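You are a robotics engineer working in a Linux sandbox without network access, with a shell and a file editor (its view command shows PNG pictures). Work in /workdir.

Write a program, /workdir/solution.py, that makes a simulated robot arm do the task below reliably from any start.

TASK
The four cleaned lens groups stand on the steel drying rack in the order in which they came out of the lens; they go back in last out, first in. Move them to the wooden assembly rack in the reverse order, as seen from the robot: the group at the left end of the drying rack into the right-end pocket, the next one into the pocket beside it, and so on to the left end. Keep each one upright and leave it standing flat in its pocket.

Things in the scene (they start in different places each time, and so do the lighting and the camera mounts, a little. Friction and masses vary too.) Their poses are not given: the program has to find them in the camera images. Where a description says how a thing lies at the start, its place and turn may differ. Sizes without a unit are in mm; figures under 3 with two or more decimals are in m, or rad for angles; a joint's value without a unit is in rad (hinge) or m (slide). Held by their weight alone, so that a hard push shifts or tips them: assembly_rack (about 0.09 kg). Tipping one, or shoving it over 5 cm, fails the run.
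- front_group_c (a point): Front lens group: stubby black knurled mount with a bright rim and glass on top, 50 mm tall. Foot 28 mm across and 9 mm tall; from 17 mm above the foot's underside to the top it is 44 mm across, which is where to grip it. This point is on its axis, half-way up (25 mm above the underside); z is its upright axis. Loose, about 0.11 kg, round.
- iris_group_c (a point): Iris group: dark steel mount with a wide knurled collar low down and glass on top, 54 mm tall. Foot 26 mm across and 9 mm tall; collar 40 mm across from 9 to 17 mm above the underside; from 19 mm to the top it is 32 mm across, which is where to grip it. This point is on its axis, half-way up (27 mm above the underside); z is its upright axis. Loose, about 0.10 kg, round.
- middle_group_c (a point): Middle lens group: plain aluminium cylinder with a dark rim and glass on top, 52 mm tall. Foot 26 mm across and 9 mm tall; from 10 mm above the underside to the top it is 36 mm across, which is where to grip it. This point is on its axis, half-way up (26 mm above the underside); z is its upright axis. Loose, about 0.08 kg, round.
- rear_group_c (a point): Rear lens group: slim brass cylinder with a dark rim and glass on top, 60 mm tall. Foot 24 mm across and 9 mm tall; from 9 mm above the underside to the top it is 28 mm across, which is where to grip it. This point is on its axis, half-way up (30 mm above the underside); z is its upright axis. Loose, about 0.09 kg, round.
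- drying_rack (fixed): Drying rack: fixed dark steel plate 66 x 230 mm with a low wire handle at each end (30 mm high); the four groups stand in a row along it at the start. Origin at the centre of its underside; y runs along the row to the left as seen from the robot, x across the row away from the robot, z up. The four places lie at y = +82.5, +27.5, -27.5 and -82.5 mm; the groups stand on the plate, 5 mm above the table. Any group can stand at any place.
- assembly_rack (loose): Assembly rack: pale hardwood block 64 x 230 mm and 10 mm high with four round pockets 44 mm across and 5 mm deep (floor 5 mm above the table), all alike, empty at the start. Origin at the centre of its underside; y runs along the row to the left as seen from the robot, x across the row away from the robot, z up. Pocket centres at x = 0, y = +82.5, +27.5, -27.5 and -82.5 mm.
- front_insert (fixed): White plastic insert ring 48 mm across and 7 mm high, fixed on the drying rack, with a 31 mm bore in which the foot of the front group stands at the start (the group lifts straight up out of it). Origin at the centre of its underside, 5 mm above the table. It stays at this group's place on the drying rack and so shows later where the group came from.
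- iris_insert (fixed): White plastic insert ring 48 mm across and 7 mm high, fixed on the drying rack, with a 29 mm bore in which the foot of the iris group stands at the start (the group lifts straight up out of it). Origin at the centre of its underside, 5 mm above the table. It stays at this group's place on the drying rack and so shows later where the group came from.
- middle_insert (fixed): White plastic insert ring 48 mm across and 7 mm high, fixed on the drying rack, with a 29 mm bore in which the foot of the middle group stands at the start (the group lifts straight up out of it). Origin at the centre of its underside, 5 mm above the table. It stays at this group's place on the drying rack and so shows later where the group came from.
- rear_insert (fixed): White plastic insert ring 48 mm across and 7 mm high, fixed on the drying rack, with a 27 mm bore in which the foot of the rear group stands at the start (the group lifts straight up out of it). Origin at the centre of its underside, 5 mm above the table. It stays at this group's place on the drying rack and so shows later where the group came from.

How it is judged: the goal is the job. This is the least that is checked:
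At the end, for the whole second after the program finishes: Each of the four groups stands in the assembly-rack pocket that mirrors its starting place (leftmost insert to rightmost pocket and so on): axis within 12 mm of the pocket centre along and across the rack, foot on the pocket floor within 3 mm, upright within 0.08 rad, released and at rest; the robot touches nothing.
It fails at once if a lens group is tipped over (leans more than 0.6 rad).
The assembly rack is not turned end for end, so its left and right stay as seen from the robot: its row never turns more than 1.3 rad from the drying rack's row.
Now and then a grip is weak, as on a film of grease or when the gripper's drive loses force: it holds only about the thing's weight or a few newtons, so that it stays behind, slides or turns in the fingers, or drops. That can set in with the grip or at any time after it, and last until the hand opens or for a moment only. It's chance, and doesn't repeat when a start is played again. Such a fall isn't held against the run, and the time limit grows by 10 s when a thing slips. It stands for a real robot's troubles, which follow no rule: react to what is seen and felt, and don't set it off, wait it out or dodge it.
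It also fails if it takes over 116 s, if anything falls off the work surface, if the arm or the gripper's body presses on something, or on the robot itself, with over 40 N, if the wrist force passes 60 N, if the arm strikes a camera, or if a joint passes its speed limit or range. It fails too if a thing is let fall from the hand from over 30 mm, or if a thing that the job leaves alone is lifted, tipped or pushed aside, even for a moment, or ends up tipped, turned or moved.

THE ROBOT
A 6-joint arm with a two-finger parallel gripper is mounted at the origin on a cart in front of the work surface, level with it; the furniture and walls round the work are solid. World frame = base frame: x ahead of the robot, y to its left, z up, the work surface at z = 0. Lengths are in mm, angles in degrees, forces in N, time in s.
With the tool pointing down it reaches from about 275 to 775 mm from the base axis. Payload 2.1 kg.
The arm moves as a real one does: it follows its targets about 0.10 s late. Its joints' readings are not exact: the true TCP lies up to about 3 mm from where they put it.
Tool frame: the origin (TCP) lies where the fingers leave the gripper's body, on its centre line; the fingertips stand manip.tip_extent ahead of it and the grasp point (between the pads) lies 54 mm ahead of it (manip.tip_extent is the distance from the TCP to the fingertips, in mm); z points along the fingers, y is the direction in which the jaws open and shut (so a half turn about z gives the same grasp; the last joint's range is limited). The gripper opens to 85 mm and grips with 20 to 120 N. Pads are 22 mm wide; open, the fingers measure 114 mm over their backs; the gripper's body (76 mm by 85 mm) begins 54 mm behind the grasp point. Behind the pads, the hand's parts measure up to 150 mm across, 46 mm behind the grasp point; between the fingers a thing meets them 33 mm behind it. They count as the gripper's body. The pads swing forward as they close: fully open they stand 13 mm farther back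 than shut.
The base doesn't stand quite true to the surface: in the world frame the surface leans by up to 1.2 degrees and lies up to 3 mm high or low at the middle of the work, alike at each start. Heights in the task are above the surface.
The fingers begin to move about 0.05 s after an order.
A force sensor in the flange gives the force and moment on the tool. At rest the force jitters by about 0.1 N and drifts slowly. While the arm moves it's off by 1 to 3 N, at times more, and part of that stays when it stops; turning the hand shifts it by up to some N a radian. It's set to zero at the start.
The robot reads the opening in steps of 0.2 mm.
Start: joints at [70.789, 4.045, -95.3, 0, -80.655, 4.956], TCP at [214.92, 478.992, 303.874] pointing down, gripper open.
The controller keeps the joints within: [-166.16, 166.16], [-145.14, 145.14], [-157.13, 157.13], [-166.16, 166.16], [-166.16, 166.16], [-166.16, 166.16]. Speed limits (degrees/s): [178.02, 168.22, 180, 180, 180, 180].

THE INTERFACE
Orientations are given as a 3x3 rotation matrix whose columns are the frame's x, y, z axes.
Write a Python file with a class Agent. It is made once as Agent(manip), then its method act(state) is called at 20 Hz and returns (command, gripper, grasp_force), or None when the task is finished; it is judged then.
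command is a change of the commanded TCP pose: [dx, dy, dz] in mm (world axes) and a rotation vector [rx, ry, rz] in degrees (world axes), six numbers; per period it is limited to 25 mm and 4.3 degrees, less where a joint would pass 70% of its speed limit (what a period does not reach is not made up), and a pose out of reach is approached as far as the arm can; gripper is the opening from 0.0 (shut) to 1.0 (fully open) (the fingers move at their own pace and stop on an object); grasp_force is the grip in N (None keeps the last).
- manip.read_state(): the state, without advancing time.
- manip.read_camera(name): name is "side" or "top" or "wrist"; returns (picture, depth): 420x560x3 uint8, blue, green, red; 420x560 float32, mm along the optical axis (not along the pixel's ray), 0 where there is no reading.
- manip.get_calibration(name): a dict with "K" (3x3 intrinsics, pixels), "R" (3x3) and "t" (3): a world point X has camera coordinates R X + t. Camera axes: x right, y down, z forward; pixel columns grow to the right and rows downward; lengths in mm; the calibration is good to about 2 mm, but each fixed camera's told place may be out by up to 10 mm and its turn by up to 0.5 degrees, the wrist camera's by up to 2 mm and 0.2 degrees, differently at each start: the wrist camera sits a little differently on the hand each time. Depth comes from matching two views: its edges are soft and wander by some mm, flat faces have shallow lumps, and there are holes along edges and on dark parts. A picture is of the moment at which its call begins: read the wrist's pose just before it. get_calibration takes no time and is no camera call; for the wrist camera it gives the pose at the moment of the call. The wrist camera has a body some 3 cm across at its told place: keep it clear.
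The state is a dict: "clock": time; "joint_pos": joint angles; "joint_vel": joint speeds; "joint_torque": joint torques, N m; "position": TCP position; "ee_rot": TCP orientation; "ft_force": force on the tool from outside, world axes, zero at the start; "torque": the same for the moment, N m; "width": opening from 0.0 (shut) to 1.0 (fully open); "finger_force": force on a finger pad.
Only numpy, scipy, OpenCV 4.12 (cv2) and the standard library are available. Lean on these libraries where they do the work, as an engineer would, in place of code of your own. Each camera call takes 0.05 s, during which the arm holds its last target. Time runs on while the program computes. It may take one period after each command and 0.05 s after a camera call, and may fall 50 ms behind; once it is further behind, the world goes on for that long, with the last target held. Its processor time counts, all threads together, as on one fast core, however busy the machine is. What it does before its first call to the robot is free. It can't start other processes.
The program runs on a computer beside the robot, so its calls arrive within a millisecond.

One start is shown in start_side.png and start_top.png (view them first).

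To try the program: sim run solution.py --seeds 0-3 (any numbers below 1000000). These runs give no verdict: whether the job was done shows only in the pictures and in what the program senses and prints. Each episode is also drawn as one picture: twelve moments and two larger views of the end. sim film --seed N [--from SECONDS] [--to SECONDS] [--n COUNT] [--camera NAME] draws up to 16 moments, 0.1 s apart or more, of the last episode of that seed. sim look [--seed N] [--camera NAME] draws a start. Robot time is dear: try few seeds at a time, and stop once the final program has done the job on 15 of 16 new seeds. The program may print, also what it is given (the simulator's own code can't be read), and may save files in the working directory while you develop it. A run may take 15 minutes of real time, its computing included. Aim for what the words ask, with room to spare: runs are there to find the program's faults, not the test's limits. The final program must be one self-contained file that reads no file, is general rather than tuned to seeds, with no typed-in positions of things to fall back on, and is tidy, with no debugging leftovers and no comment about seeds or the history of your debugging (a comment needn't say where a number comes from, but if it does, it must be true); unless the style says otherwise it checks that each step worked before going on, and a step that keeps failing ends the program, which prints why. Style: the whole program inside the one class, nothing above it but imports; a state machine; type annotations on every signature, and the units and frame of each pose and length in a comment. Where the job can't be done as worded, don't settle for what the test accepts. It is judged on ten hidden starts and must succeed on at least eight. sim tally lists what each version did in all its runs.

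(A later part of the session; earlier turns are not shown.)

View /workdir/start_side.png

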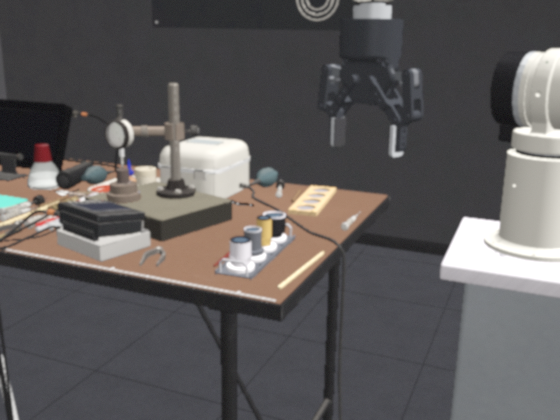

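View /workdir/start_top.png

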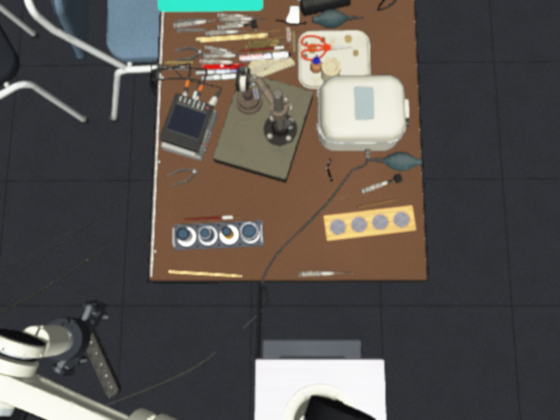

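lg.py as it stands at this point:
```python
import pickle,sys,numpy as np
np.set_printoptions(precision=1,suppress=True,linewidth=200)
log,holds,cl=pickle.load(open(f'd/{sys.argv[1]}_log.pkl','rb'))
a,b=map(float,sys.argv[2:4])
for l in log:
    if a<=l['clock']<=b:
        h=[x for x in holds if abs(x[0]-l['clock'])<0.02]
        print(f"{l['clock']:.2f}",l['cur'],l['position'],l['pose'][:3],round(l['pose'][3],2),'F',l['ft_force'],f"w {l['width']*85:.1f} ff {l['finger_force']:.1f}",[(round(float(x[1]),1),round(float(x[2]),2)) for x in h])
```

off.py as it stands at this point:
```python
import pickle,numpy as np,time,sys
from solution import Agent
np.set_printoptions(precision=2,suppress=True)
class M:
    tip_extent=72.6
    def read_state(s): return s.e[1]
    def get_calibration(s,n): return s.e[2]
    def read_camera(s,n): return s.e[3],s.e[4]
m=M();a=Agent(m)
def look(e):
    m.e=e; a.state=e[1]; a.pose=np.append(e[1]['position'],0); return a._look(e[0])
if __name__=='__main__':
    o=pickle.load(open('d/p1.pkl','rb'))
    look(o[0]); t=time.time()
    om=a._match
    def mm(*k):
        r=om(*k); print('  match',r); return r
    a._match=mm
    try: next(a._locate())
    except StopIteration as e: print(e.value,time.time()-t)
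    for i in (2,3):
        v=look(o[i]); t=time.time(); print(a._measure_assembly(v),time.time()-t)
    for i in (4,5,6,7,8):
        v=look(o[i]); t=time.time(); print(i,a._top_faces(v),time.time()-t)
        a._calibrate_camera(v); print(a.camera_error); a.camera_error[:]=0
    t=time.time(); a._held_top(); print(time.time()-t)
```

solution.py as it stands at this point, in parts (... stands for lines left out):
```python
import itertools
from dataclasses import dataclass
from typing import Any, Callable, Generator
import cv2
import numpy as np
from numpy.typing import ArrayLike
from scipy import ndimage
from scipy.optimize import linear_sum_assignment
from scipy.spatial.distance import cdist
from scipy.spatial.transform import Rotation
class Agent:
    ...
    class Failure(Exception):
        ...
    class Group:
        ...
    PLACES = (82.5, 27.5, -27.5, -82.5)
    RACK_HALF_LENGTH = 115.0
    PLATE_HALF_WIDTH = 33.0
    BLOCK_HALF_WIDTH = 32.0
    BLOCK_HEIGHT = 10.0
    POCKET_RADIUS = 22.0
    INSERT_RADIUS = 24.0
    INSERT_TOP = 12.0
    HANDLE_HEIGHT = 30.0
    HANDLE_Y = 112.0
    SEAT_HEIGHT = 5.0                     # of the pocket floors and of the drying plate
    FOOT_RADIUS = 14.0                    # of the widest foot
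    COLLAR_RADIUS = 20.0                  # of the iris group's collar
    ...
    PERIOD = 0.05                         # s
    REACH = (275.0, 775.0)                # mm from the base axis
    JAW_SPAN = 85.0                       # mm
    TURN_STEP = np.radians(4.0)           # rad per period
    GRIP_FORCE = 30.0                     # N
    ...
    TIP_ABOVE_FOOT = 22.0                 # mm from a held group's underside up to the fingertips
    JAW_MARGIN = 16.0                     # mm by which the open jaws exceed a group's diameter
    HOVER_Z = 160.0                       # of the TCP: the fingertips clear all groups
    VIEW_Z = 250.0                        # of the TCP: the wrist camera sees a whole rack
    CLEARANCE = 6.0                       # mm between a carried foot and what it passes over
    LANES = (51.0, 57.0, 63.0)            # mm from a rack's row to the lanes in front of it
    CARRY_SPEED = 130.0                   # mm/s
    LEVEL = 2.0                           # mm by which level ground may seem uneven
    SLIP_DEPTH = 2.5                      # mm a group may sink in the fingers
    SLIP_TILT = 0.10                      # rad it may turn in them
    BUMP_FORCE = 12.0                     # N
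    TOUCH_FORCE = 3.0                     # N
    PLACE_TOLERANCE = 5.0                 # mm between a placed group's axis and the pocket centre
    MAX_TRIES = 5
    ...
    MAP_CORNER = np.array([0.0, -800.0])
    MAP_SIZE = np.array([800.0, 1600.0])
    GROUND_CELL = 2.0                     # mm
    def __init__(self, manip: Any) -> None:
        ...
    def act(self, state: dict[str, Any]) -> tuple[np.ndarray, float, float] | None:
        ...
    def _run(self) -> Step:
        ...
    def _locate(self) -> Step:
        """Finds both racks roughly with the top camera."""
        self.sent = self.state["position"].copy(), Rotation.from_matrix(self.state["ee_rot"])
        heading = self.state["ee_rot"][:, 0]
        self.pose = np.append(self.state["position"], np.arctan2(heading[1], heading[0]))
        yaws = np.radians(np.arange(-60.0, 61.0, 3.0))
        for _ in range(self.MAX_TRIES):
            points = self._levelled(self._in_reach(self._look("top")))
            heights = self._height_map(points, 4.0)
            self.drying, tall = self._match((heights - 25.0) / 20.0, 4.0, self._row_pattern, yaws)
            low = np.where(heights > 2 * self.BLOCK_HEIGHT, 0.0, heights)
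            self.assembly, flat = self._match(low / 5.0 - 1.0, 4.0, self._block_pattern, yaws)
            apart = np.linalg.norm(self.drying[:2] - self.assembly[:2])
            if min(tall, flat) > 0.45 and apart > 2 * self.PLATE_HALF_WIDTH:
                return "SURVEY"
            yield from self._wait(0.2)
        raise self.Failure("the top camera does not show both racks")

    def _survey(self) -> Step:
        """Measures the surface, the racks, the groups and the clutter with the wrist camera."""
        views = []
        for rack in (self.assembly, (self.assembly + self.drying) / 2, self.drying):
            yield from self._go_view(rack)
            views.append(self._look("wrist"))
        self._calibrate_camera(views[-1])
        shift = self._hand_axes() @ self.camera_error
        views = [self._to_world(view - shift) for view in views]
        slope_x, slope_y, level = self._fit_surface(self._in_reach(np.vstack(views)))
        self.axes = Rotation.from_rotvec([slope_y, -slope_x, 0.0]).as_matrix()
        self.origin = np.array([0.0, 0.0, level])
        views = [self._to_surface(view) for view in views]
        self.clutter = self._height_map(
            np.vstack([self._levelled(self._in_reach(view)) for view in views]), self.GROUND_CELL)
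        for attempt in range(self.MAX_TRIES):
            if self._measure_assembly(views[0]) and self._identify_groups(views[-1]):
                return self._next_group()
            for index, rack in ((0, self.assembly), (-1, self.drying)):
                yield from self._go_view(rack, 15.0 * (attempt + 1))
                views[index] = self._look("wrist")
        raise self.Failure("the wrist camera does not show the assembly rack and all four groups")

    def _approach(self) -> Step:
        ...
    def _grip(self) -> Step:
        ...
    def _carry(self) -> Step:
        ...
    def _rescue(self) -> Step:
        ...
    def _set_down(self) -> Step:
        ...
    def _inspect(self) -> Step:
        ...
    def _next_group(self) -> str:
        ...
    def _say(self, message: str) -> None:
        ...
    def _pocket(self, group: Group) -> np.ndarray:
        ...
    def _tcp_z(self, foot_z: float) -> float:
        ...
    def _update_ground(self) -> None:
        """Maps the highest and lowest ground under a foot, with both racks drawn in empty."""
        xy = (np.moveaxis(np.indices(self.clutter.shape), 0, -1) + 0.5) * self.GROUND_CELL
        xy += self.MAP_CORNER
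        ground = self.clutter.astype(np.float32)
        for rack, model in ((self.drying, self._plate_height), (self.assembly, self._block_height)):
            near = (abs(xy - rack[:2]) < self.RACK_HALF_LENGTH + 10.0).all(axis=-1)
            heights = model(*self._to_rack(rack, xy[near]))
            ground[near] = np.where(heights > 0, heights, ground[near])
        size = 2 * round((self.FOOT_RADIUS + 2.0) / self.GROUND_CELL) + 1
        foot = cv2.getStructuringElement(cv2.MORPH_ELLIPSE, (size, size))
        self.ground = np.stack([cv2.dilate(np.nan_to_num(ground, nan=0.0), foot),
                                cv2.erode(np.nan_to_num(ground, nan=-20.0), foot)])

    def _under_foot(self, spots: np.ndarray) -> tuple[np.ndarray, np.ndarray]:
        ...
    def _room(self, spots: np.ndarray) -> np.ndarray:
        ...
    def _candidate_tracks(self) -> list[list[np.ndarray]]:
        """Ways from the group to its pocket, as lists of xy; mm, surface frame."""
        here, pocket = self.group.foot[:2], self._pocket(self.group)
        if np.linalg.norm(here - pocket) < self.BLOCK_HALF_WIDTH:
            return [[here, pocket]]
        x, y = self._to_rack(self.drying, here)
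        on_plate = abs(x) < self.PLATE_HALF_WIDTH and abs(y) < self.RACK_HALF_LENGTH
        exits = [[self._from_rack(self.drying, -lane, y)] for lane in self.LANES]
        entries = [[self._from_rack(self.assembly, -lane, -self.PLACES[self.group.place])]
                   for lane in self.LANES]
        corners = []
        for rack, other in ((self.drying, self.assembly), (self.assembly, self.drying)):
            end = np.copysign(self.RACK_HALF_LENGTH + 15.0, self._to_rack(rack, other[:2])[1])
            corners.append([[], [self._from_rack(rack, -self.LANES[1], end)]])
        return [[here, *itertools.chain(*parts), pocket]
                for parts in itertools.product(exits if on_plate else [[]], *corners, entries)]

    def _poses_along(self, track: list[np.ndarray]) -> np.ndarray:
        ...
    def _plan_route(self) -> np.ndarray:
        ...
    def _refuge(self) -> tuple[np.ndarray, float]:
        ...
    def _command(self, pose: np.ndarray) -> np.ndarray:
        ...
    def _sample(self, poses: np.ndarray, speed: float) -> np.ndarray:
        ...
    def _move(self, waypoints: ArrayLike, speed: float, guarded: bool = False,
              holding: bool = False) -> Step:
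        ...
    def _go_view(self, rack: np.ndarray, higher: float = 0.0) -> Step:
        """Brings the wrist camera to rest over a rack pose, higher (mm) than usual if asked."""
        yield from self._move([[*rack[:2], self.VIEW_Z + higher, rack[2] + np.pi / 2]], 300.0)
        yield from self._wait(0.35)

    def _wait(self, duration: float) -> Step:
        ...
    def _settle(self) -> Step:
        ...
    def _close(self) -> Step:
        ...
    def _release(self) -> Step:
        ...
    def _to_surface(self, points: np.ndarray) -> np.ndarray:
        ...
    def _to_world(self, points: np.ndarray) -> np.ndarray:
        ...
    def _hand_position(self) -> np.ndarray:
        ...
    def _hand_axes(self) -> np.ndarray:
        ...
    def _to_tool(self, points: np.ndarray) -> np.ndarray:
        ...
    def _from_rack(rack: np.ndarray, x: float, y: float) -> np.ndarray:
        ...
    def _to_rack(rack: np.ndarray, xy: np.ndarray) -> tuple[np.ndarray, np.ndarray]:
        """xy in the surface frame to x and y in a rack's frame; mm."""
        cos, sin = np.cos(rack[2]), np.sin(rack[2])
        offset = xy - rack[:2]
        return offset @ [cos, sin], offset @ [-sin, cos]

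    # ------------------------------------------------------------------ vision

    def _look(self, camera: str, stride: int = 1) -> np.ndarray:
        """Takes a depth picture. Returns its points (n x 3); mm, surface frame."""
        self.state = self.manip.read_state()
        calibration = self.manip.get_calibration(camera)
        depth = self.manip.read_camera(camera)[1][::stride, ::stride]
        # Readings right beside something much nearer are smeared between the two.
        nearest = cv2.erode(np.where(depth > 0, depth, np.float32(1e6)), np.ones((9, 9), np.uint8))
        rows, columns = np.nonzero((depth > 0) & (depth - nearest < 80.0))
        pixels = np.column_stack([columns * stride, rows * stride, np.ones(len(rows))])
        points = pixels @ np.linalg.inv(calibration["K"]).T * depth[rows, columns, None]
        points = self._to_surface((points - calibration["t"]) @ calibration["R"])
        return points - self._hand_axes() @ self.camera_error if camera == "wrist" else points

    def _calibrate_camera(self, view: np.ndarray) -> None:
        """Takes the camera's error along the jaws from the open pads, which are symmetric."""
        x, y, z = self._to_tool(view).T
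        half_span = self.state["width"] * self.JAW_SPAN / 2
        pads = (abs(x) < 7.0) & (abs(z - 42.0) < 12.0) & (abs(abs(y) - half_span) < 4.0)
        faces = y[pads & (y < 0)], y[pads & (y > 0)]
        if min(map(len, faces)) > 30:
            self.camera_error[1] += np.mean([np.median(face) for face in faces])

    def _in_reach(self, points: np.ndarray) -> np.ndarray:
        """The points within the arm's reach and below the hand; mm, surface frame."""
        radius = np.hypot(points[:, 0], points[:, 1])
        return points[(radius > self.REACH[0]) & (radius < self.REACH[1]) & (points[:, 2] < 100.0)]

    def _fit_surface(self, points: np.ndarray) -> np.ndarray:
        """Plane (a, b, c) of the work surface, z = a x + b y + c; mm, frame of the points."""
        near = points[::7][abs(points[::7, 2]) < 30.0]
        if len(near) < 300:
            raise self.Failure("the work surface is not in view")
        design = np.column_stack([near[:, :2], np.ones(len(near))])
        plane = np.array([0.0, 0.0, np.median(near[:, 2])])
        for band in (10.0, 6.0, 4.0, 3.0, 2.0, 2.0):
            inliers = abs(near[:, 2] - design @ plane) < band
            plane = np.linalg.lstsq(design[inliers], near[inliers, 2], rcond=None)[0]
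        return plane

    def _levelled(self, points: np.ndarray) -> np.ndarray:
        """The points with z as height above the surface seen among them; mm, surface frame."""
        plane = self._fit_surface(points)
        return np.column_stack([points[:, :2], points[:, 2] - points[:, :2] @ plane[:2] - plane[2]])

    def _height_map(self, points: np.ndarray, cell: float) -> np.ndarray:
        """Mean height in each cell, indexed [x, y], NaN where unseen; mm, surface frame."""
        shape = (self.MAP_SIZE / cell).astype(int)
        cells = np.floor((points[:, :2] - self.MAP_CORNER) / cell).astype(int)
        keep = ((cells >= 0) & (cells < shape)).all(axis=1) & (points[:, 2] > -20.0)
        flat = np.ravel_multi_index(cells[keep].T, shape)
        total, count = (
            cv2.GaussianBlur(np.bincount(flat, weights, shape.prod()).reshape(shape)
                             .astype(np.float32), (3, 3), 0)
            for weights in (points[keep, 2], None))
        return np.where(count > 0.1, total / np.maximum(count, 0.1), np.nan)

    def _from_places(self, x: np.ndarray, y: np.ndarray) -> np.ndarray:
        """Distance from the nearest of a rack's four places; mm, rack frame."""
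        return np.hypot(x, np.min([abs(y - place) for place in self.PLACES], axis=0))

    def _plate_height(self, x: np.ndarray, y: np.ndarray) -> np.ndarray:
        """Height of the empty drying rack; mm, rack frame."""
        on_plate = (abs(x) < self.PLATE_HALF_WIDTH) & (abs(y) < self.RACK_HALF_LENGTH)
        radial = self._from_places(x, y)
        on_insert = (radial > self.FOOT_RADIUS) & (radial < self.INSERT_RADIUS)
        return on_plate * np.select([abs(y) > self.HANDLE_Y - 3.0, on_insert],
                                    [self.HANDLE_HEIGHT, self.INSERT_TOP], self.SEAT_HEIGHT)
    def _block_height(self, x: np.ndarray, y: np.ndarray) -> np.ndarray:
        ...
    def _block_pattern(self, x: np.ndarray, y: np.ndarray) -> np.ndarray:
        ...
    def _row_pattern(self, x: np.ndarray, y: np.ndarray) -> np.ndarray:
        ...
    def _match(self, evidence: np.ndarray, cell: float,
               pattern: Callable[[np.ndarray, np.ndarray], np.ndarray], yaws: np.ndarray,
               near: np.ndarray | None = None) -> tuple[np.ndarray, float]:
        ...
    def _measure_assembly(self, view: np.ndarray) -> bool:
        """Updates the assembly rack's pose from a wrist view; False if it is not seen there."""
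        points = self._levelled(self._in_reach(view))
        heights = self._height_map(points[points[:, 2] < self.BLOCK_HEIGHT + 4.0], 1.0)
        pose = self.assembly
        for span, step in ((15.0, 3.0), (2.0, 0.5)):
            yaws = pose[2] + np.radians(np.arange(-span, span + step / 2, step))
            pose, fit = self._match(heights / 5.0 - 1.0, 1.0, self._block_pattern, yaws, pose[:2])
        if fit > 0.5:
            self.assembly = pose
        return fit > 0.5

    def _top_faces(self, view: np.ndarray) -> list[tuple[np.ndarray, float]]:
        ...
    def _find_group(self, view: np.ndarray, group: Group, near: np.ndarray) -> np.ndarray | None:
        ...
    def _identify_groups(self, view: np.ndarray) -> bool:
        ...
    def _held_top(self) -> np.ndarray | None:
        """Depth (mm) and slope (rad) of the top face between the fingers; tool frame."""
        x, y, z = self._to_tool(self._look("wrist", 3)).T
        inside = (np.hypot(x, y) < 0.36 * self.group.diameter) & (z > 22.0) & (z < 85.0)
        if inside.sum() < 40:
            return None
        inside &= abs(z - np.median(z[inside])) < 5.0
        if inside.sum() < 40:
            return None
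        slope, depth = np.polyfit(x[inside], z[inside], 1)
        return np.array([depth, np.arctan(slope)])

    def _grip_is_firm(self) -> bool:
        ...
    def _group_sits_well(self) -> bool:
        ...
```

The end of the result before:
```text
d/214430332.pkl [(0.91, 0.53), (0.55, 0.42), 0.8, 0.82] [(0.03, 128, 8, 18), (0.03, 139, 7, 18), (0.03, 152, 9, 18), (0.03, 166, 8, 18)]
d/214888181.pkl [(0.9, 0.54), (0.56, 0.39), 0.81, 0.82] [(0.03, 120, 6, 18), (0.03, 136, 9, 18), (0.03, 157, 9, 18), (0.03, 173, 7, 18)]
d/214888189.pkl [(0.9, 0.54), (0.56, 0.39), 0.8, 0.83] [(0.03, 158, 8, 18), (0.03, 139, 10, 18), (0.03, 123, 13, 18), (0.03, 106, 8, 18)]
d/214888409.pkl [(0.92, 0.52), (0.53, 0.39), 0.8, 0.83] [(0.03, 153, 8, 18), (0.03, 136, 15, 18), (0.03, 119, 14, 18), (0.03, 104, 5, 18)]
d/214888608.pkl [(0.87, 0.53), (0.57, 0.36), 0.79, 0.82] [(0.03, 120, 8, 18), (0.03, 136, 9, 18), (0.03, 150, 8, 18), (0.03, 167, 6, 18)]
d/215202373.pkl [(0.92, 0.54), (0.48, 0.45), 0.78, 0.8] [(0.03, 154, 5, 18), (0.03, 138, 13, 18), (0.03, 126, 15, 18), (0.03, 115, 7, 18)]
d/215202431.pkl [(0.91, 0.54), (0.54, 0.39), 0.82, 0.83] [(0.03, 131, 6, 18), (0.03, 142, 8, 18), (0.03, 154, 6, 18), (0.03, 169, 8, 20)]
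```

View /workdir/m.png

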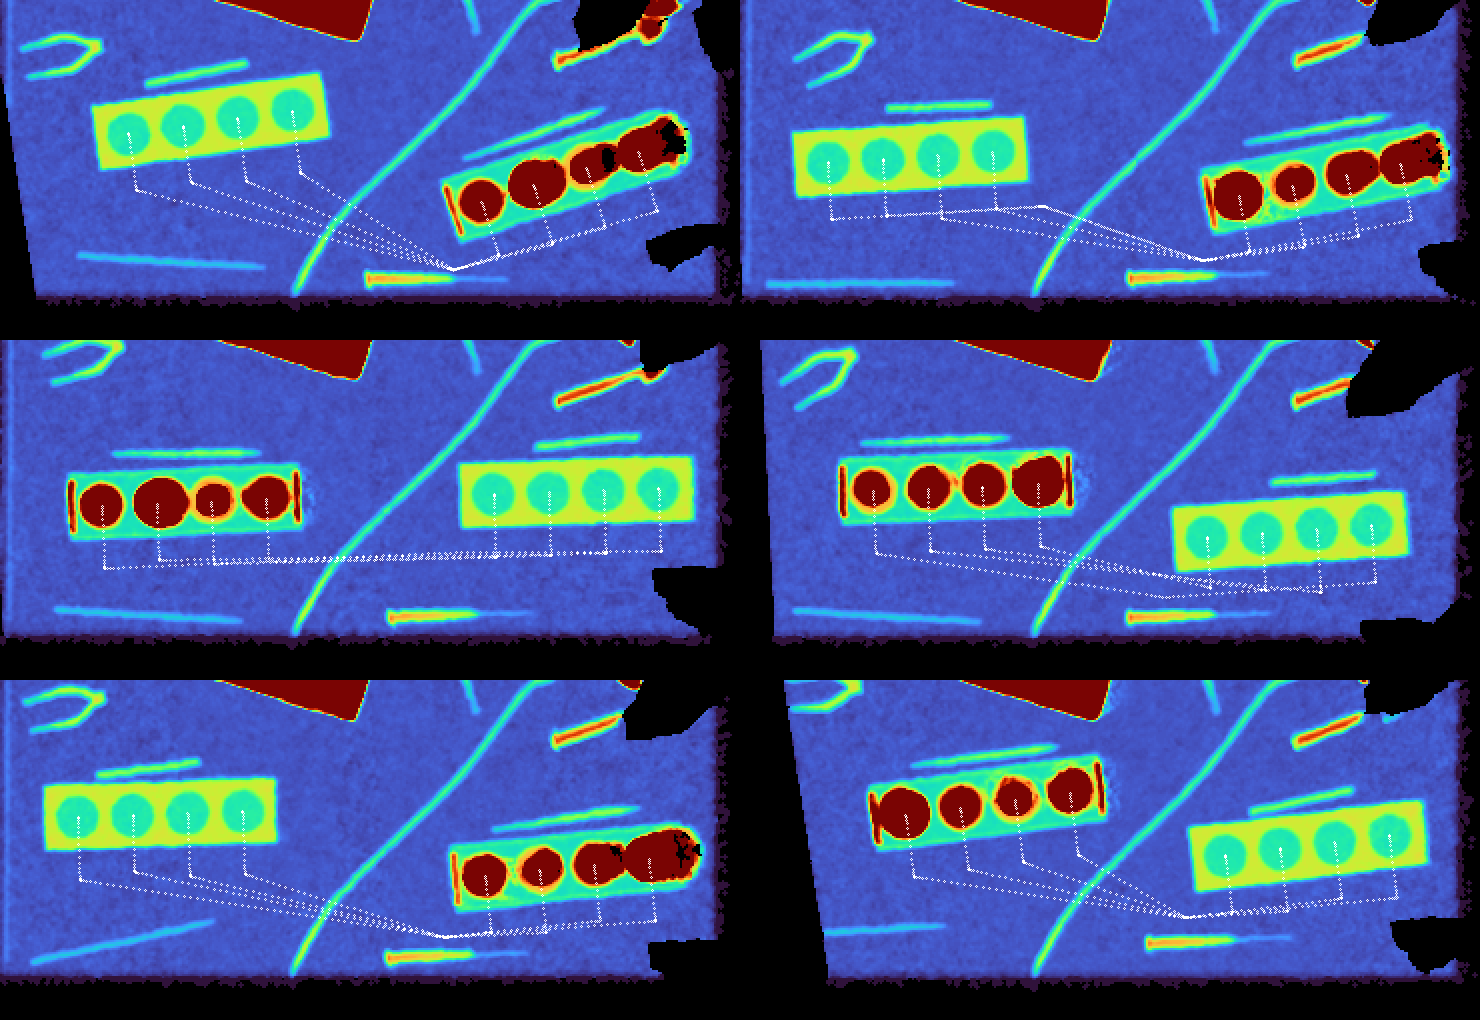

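```bash
cd /workdir; python3 - <<'E'
s=open('solution.py').read()
def cut(a,b,new):
    global s
    i=s.index(a); j=s.index(b,i); s=s[:i]+new+s[j:]
def rep(a,b):
    global s
    assert s.count(a)==1,a
    s=s.replace(a,b)
cut('''            points = self._levelled(self._in_reach(self._look("top")))''','''            apart =''','''            points, brightness = self._capture("top")
            heights = self._height_map(self._levelled(points), 4.0)
            self.drying, tall = self._match((heights - 25.0) / 20.0, 4.0, self._row_pattern, yaws)
            bench = self._in_reach(points)
            paleness = self._mean_map(points[bench, :2], brightness[bench], 4.0)
            paleness = np.clip(4.0 * (paleness / np.nanmedian(paleness) - 1.3), -1.0, 1.0)
            raised = np.clip(heights / self.SEAT_HEIGHT - 1.0, -1.0, 1.0)
            wood = np.where(heights > 2 * self.BLOCK_HEIGHT, -1.0, (paleness + raised) / 2)
            self.assembly, flat = self._match(wood, 4.0, self._block_pattern, yaws)
''')
rep("if min(tall, flat) > 0.45 and","if tall > 0.65 and flat > 0.4 and")
rep("self._fit_surface(self._in_reach(np.vstack(views)))","self._fit_surface(np.vstack(views))")
rep('''self._height_map(
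            np.vstack([self._levelled(self._in_reach(view)) for view in views]), self.GROUND_CELL)''','''self._height_map(np.vstack([self._levelled(view) for view in views]),
                                        self.GROUND_CELL)''')
rep("points = self._levelled(self._in_reach(view))","points = self._levelled(view)")
cut("    def _look(","        # Readings right",'''    def _capture(self, camera: str, stride: int = 1) -> tuple[np.ndarray, np.ndarray]:
        """Takes a picture. Returns its points (n x 3; mm, surface frame) and their brightness."""
        self.state = self.manip.read_state()
        calibration = self.manip.get_calibration(camera)
        picture, depth = (image[::stride, ::stride] for image in self.manip.read_camera(camera))
''')
cut('''        points = self._to_surface((points - calibration["t"])''',"    def _calibrate_camera",'''        points = self._to_surface((points - calibration["t"]) @ calibration["R"])
        return points, picture[rows, columns].mean(axis=1)

    def _look(self, stride: int = 1) -> np.ndarray:
        """The points (n x 3) that the wrist camera sees now; mm, surface frame."""
        return self._capture("wrist", stride)[0] - self._hand_axes() @ self.camera_error

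''')
s=s.replace('self._look("wrist", 3)','self._look(3)').replace('self._look("wrist")','self._look()')
cut("    def _in_reach(","        if len(near) < 300",'''    def _in_reach(self, points: np.ndarray) -> np.ndarray:
        """Which points (mm, surface frame) are on the bench in reach, and below the hand."""
        radius, z = np.hypot(points[:, 0], points[:, 1]), points[:, 2]
        return (radius > self.REACH[0]) & (radius < self.REACH[1]) & (z > -30.0) & (z < 100.0)

    def _fit_surface(self, points: np.ndarray) -> np.ndarray:
        """Plane (a, b, c) of the work surface, z = a x + b y + c; mm, frame of the points."""
        near = points[self._in_reach(points) & (points[:, 2] < 30.0)][::7]
''')
cut("    def _levelled(","    def _from_places",'''    def _levelled(self, points: np.ndarray) -> np.ndarray:
        """The points in reach, z their height above the surface seen there; mm, surface frame."""
        slope_x, slope_y, level = self._fit_surface(points)
        x, y, z = points[self._in_reach(points)].T
        return np.column_stack([x, y, z - slope_x * x - slope_y * y - level])

    def _mean_map(self, xy: np.ndarray, values: np.ndarray, cell: float) -> np.ndarray:
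        """Mean of the values at xy (mm, surface frame) per cell, indexed [x, y]; NaN if none."""
        shape = (self.MAP_SIZE / cell).astype(int)
        cells = np.floor((xy - self.MAP_CORNER) / cell).astype(int)
        keep = ((cells >= 0) & (cells < shape)).all(axis=1)
        flat = np.ravel_multi_index(cells[keep].T, shape)
        total, count = (
            cv2.GaussianBlur(np.bincount(flat, weights, shape.prod()).reshape(shape)
                             .astype(np.float32), (3, 3), 0)
            for weights in (values[keep], None))
        return np.where(count > 0.1, total / np.maximum(count, 0.1), np.nan)

    def _height_map(self, points: np.ndarray, cell: float) -> np.ndarray:
        """Map of the points' mean height; mm, surface frame."""
        return self._mean_map(points[:, :2], points[:, 2], cell)

''')
rep("corners.append([[], [self._from_rack(rack, -self.LANES[1], end)]])","corners.append([[]] + [[self._from_rack(rack, -lane, end)] for lane in self.LANES[:2]])")
rep('''        self.ground = np.stack([cv2.dilate(np.nan_to_num(ground, nan=0.0), foot),''','''        # Ground that was not seen counts as both raised and uneven.
        self.ground = np.stack([cv2.dilate(np.nan_to_num(ground, nan=self.BLOCK_HEIGHT), foot),''')
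rep("yield from self._move([[*rack[:2], self.VIEW_Z + higher, rack[2] + np.pi / 2]], 300.0)","xy = self._from_rack(rack, 0.0, -20.0)\n        yield from self._move([[*xy, self.VIEW_Z + higher, rack[2] + np.pi / 2]], 300.0)")
open('solution.py','w').write(s)
s=open('off.py').read()
s=s.replace("return a._look(e[0])","return a._capture(e[0])[0]")
open('off.py','w').write(s)
E
python3 off2.py; cat solution.py dbg_tail.py inj_tail.py > inj.py; sim run inj.py --seeds 6,7,9
```

```text
d/214430332.pkl [(0.91, 0.53), (0.55, 0.45), 0.8, 0.82] [(0.06, 126, 4, 18), (0.05, 139, 7, 18), (0.05, 151, 3, 18), (0.06, 165, 3, 18)]
d/214888181.pkl [(0.9, 0.54), (0.54, 0.39), 0.81, 0.82] [(0.06, 120, 4, 18), (0.05, 135, 4, 18), (0.05, 150, 3, 18), (0.05, 166, 3, 18)]
d/214888189.pkl [(0.9, 0.54), (0.53, 0.39), 0.8, 0.83] [(0.05, 158, 8, 18), (0.05, 139, 10, 18), (0.05, 123, 13, 18), (0.05, 106, 8, 18)]
d/214888409.pkl [(0.92, 0.52), (0.56, 0.41), 0.81, 0.83] [(0.05, 154, 8, 18), (0.05, 137, 15, 18), (0.05, 122, 14, 18), (0.05, 108, 5, 18)]
d/214888608.pkl [(0.87, 0.53), (0.55, 0.38), 0.79, 0.82] [(0.05, 119, 4, 18), (0.05, 135, 4, 18), (0.05, 150, 3, 18), (0.05, 167, 6, 18)]
d/215202373.pkl [(0.92, 0.54), (0.54, 0.42), 0.78, 0.8] [(0.05, 154, 5, 18), (0.05, 137, 13, 18), (0.05, 124, 15, 18), (0.05, 115, 7, 18)]
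d/215202431.pkl [(0.91, 0.55), (0.54, 0.41), 0.82, 0.83] [(0.05, 131, 6, 18), (0.05, 141, 3, 18), (0.05, 154, 6, 18), (0.05, 168, 3, 18)]
seed 6: stopped at 116.01 s: out of time (116.01 s, 0.74 s of it while the program computed)
  peaks (forces smoothed over 0.04 s; joint_speed as a share of its limit): {'wrist_N': 12.35, 'joint_speed': 0.37}
  printed:
       [survey 0.0-5.6] dF [4.1 3.7 3.4] dry [516.46 192.11   0.13] asm [ 474.5   -127.5      0.122] camerr 0.90 front0 iris1 middle3 rear2
      10.7 INJECT front out 33.4 spoof=True dur=99.00
      11.2 s  carrying the front group broken off: it sank 10.6 mm, finger force 0 N
            refuge 2.0 away, floor 1.2, foot_z 7.1 tilt -0.02
            refound [ 0.4  1.7 -0.9]
      20.9 INJECT front cable 2.9 spoof=False dur=99.00
      21.3 s  carrying the front group broken off: it sank 4.9 mm, finger force 0 N
            refuge 24.0 away, floor 0.4, foot_z 7.9 tilt 0.04
            refound [ 5.2 -1.2 -0.2]
      34.4 INJECT front in 25.5 spoof=True dur=99.00
      34.9 s  carrying the front group broken off: it sank 10.9 mm, finger force 0 N
            refuge 4.2 away, floor 5.0, foot_z 5.1 tilt 0.01
      38.4 s  front group: 1.6 mm from its pocket's centre, -0.5 mm above its floor
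      44.2 INJECT iris out 20.3 spoof=True dur=0.20
      44.7 s  carrying the iris group broken off: it sank 11.0 mm, finger force 32 N
            refuge 7.0 away, floor 0.3, foot_z 7.0 tilt 0.01
            refound [1.4 0.5 0.1]
      54.0 INJECT iris cable 27.5 spoof=False dur=0.11
      54.4 s  carrying the iris group broken off: it sank 12.8 mm, finger force 31 N
            refuge 0.0 away, floor 0.0, foot_z 0.0 tilt 0.00
            refound [ 0.6 -0.6  0.4]
      64.7 INJECT iris in 53.7 spoof=True dur=99.00
      65.1 s  carrying the iris group broken off: it sank 14.5 mm, finger force 0 N
            refuge 0.0 away, floor 1.5, foot_z 1.5 tilt 0.00
            refound [-1.5 -1.4 -1. ]
      76.5 s  iris group: 2.1 mm from its pocket's centre, -0.4 mm above its floor
      82.0 INJECT rear out 11.0 spoof=True dur=99.00
      82.5 s  carrying the rear group broken off: it sank 6.2 mm, finger force 1 N
            refuge 19.0 away, floor 0.5, foot_z 11.8 tilt -0.00
            refound [ 0.5 -0.1 -0. ]
      91.5 INJECT rear cable 28.0 spoof=True dur=99.00
      91.9 s  carrying the rear group broken off: it sank 12.6 mm, finger force 0 N
            refuge 4.0 away, floor 0.2, foot_z 0.2 tilt 0.01
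            refound [ 0.8 -0.5  0.3]
     103.0 INJECT rear in 52.2 spoof=True dur=99.00
     103.5 s  carrying the rear group broken off: it sank 5.7 mm, finger force 0 N
            refuge 20.5 away, floor 5.0, foot_z 10.4 tilt 0.01
     107.5 s  rear group: 2.5 mm from its pocket's centre, -0.3 mm above its floor
     112.9 INJECT middle out 11.4 spoof=False dur=0.07
     113.3 s  carrying the middle group broken off: it sank 6.8 mm, finger force 32 N
            refuge 12.0 away, floor 0.6, foot_z 11.2 tilt 0.00
seed 7: ran (24.54 s, 0.29 s of it while the program computed)
  peaks (forces smoothed over 0.04 s; joint_speed as a share of its limit): {'wrist_N': 19.2, 'joint_speed': 0.37}
  printed:
       [survey 0.0-5.0] dF [2.4 4.  1.8] dry [ 442.2  -112.07    0.09] asm [525.5   297.5     0.271] camerr -0.35 front2 iris0 middle3 rear1
       9.5 INJECT iris out 0.7 spoof=True dur=0.11
      10.0 s  carrying the iris group broken off: it sank 7.0 mm, finger force 31 N
            refuge 81.0 away, floor 1.3, foot_z 11.0 tilt 0.01
            refound [0.  0.1 2.8]
      18.3 INJECT iris cable 10.0 spoof=False dur=99.00
      18.7 s  carrying the iris group broken off: it sank 34.4 mm, finger force 0 N
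            refuge 5.0 away, floor 0.0, foot_z -16.6 tilt -0.39
            refound None
            refound None
            refound None
            refound None
            refound None
            refound None
            refound None
            refound None
      23.2 s  stopped in APPROACH: the iris group does not stand upright where it was left
    tag 215758030
seed 9: ran (24.84 s, 0.34 s of it while the program computed)
  peaks (forces smoothed over 0.04 s; joint_speed as a share of its limit): {'wrist_N': 7.84, 'joint_speed': 0.37}
  printed:
       [survey 0.0-5.0] dF [2.3 5.4 3. ] dry [ 468.89 -130.23    0.26] asm [529.5   307.5     0.297] camerr 0.90 front0 iris3 middle1 rear2
      10.3 INJECT front out 22.6 spoof=False dur=99.00
      10.7 s  carrying the front group broken off: it sank 19.0 mm, finger force 0 N
            refuge 0.0 away, floor 0.0, foot_z -1.1 tilt -0.01
            refound [ 0.3 -0.3 -0.6]
      18.0 INJECT front cable 25.1 spoof=False dur=99.00
      18.4 s  carrying the front group broken off: it sank 15.5 mm, finger force 0 N
            refuge 4.0 away, floor 0.0, foot_z 0.0 tilt nan
            refound None
            refound None
            refound None
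            refound None
            refound None
            refound None
            refound None
            refound None
      23.5 s  stopped in APPROACH: the front group does not stand upright where it was left
    tag 215758462
seed 6 drawn, picture: /workdir/pics/film_14_6.png
seed 7 drawn, picture: /workdir/pics/film_14_7.png
seed 9 drawn, picture: /workdir/pics/film_14_9.png
3 run
```

```bash
cd /workdir; sim film --seed 7 --from 9.6 --to 19.2 --n 16 --camera wrist; sim film --seed 9 --from 17.6 --to 19.1 --n 16 --camera wrist; python3 lg.py 215758462 17.6 18.6; python3 - <<'E'
import pickle,numpy as np,cv2,off
from solution import Agent
ims=[]
for f in ('214430332','215202373'):
    o=pickle.load(open(f'd/{f}.pkl','rb')); a=off.a=Agent(off.m); off.look(o[0]); om=a._match
    def mm(ev,cell,pat,yaws,near=None):
        r=om(ev,cell,pat,yaws,near); e=ev.copy(); i,j=((r[0][:2]-a.MAP_CORNER)/cell).astype(int); e[i-14:i+14,j-32:j+32]=-1
        print(r,om(e,cell,pat,yaws)); ims.append(cv2.resize((np.clip(np.nan_to_num(ev),-1,1)*127+128).astype(np.uint8)[60:200,120:320][::-1,::-1],None,fx=3,fy=3,interpolation=0)); return r
    a._match=mm
    try: next(a._locate())
    except StopIteration: pass
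cv2.imwrite('m.png',np.vstack([np.hstack(ims[:2]),np.hstack(ims[2:])]))
E
```

View /workdir/m.png

View /workdir/pics/part_3_7.png

View /workdir/pics/part_4_9.png

```text
picture: /workdir/pics/part_3_7.png
picture: /workdir/pics/part_4_9.png
17.64 carry [390.9 -45.3 109.5] [387.6 -35.7 108.6] 0.39 F [-1.  -3.8 -1. ] w 43.0 ff 30.6 [(44.5, 0.0)]
17.74 carry [387.4 -36.9 109.4] [385.6 -30.8 108.6] 0.37 F [-1.8 -2.8 -1.1] w 43.0 ff 30.6 []
17.79 carry [386.2 -33.7 109.5] [384.  -26.7 108.6] 0.35 F [-1.9 -3.  -1.3] w 43.0 ff 30.6 [(44.5, -0.0)]
17.89 carry [383.6 -27.3 109.5] [382.6 -23.5 108.6] 0.32 F [-2.5 -2.7 -2. ] w 43.0 ff 30.6 []
17.94 carry [382.8 -25.1 109.5] [381.7 -21.1 108.6] 0.28 F [-1.6 -3.3 -0.8] w 43.0 ff 30.6 [(44.5, -0.0)]
18.04 carry [381.2 -21.3 109.4] [381.  -19.6 108.6] 0.22 F [-1.9 -3.4 -1.7] w 43.0 ff 30.6 []
18.09 carry [380.8 -20.2 109.4] [380.8 -18.9 108.6] 0.16 F [-2.6 -2.7 -1.9] w 43.0 ff 30.6 [(44.5, 0.0)]
18.19 carry [380.3 -18.8 109.5] [380.8 -18.9 108.6] 0.09 F [-3.7 -2.1 -0.5] w 44.3 ff 0.0 []
18.24 rescue [380.2 -18.7 109.5] [380.8 -18.9 108.6] 0.09 F [-2.6 -3.4 -0.2] w 44.3 ff 0.0 []
18.29 rescue [380.2 -18.7 109.5] [380.8 -18.9 108.6] 0.09 F [-2.6 -3.1 -0.4] w 44.3 ff 0.0 []
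18.34 rescue [380.2 -18.7 109.5] [380.8 -18.9 108.6] 0.09 F [-2.7 -3.2 -0.8] w 44.3 ff 0.0 []
18.39 rescue [380.2 -18.8 109.5] [380.8 -18.9 108.6] 0.09 F [-2.4 -3.2 -0.8] w 44.3 ff 0.0 []
18.44 rescue [380.1 -18.8 109.4] [380.8 -18.9 108.6] 0.09 F [-2.7 -3.3 -0.5] w 44.3 ff 0.0 [(nan, nan)]
18.54 rescue [379.9 -18.8 109.3] [380.8 -19.2 108.6] 0.09 F [-2.5 -3.  -0.7] w 44.3 ff 0.0 []
18.59 rescue [379.9 -18.9 109.3] [380.9 -19.8 108.6] 0.09 F [-2.5 -2.7 -0.6] w 44.3 ff 0.0 []
(array([ 458.  , -110.  ,    0.31]), np.float32(0.9113858)) (array([638.  , 190.  ,  -0.31]), np.float32(0.5344253))
(array([510.  , 242.  ,   0.16]), np.float32(0.5474018)) (array([ 458.  , -110.  ,    0.31]), np.float32(0.44543406))
(array([514.  , 190.  ,   0.16]), np.float32(0.92436856)) (array([642.  , 174.  ,  -0.31]), np.float32(0.53581434))
(array([ 474. , -130. ,    0.1]), np.float32(0.5438661)) (array([514.  , 190.  ,   0.16]), np.float32(0.41508248))
```

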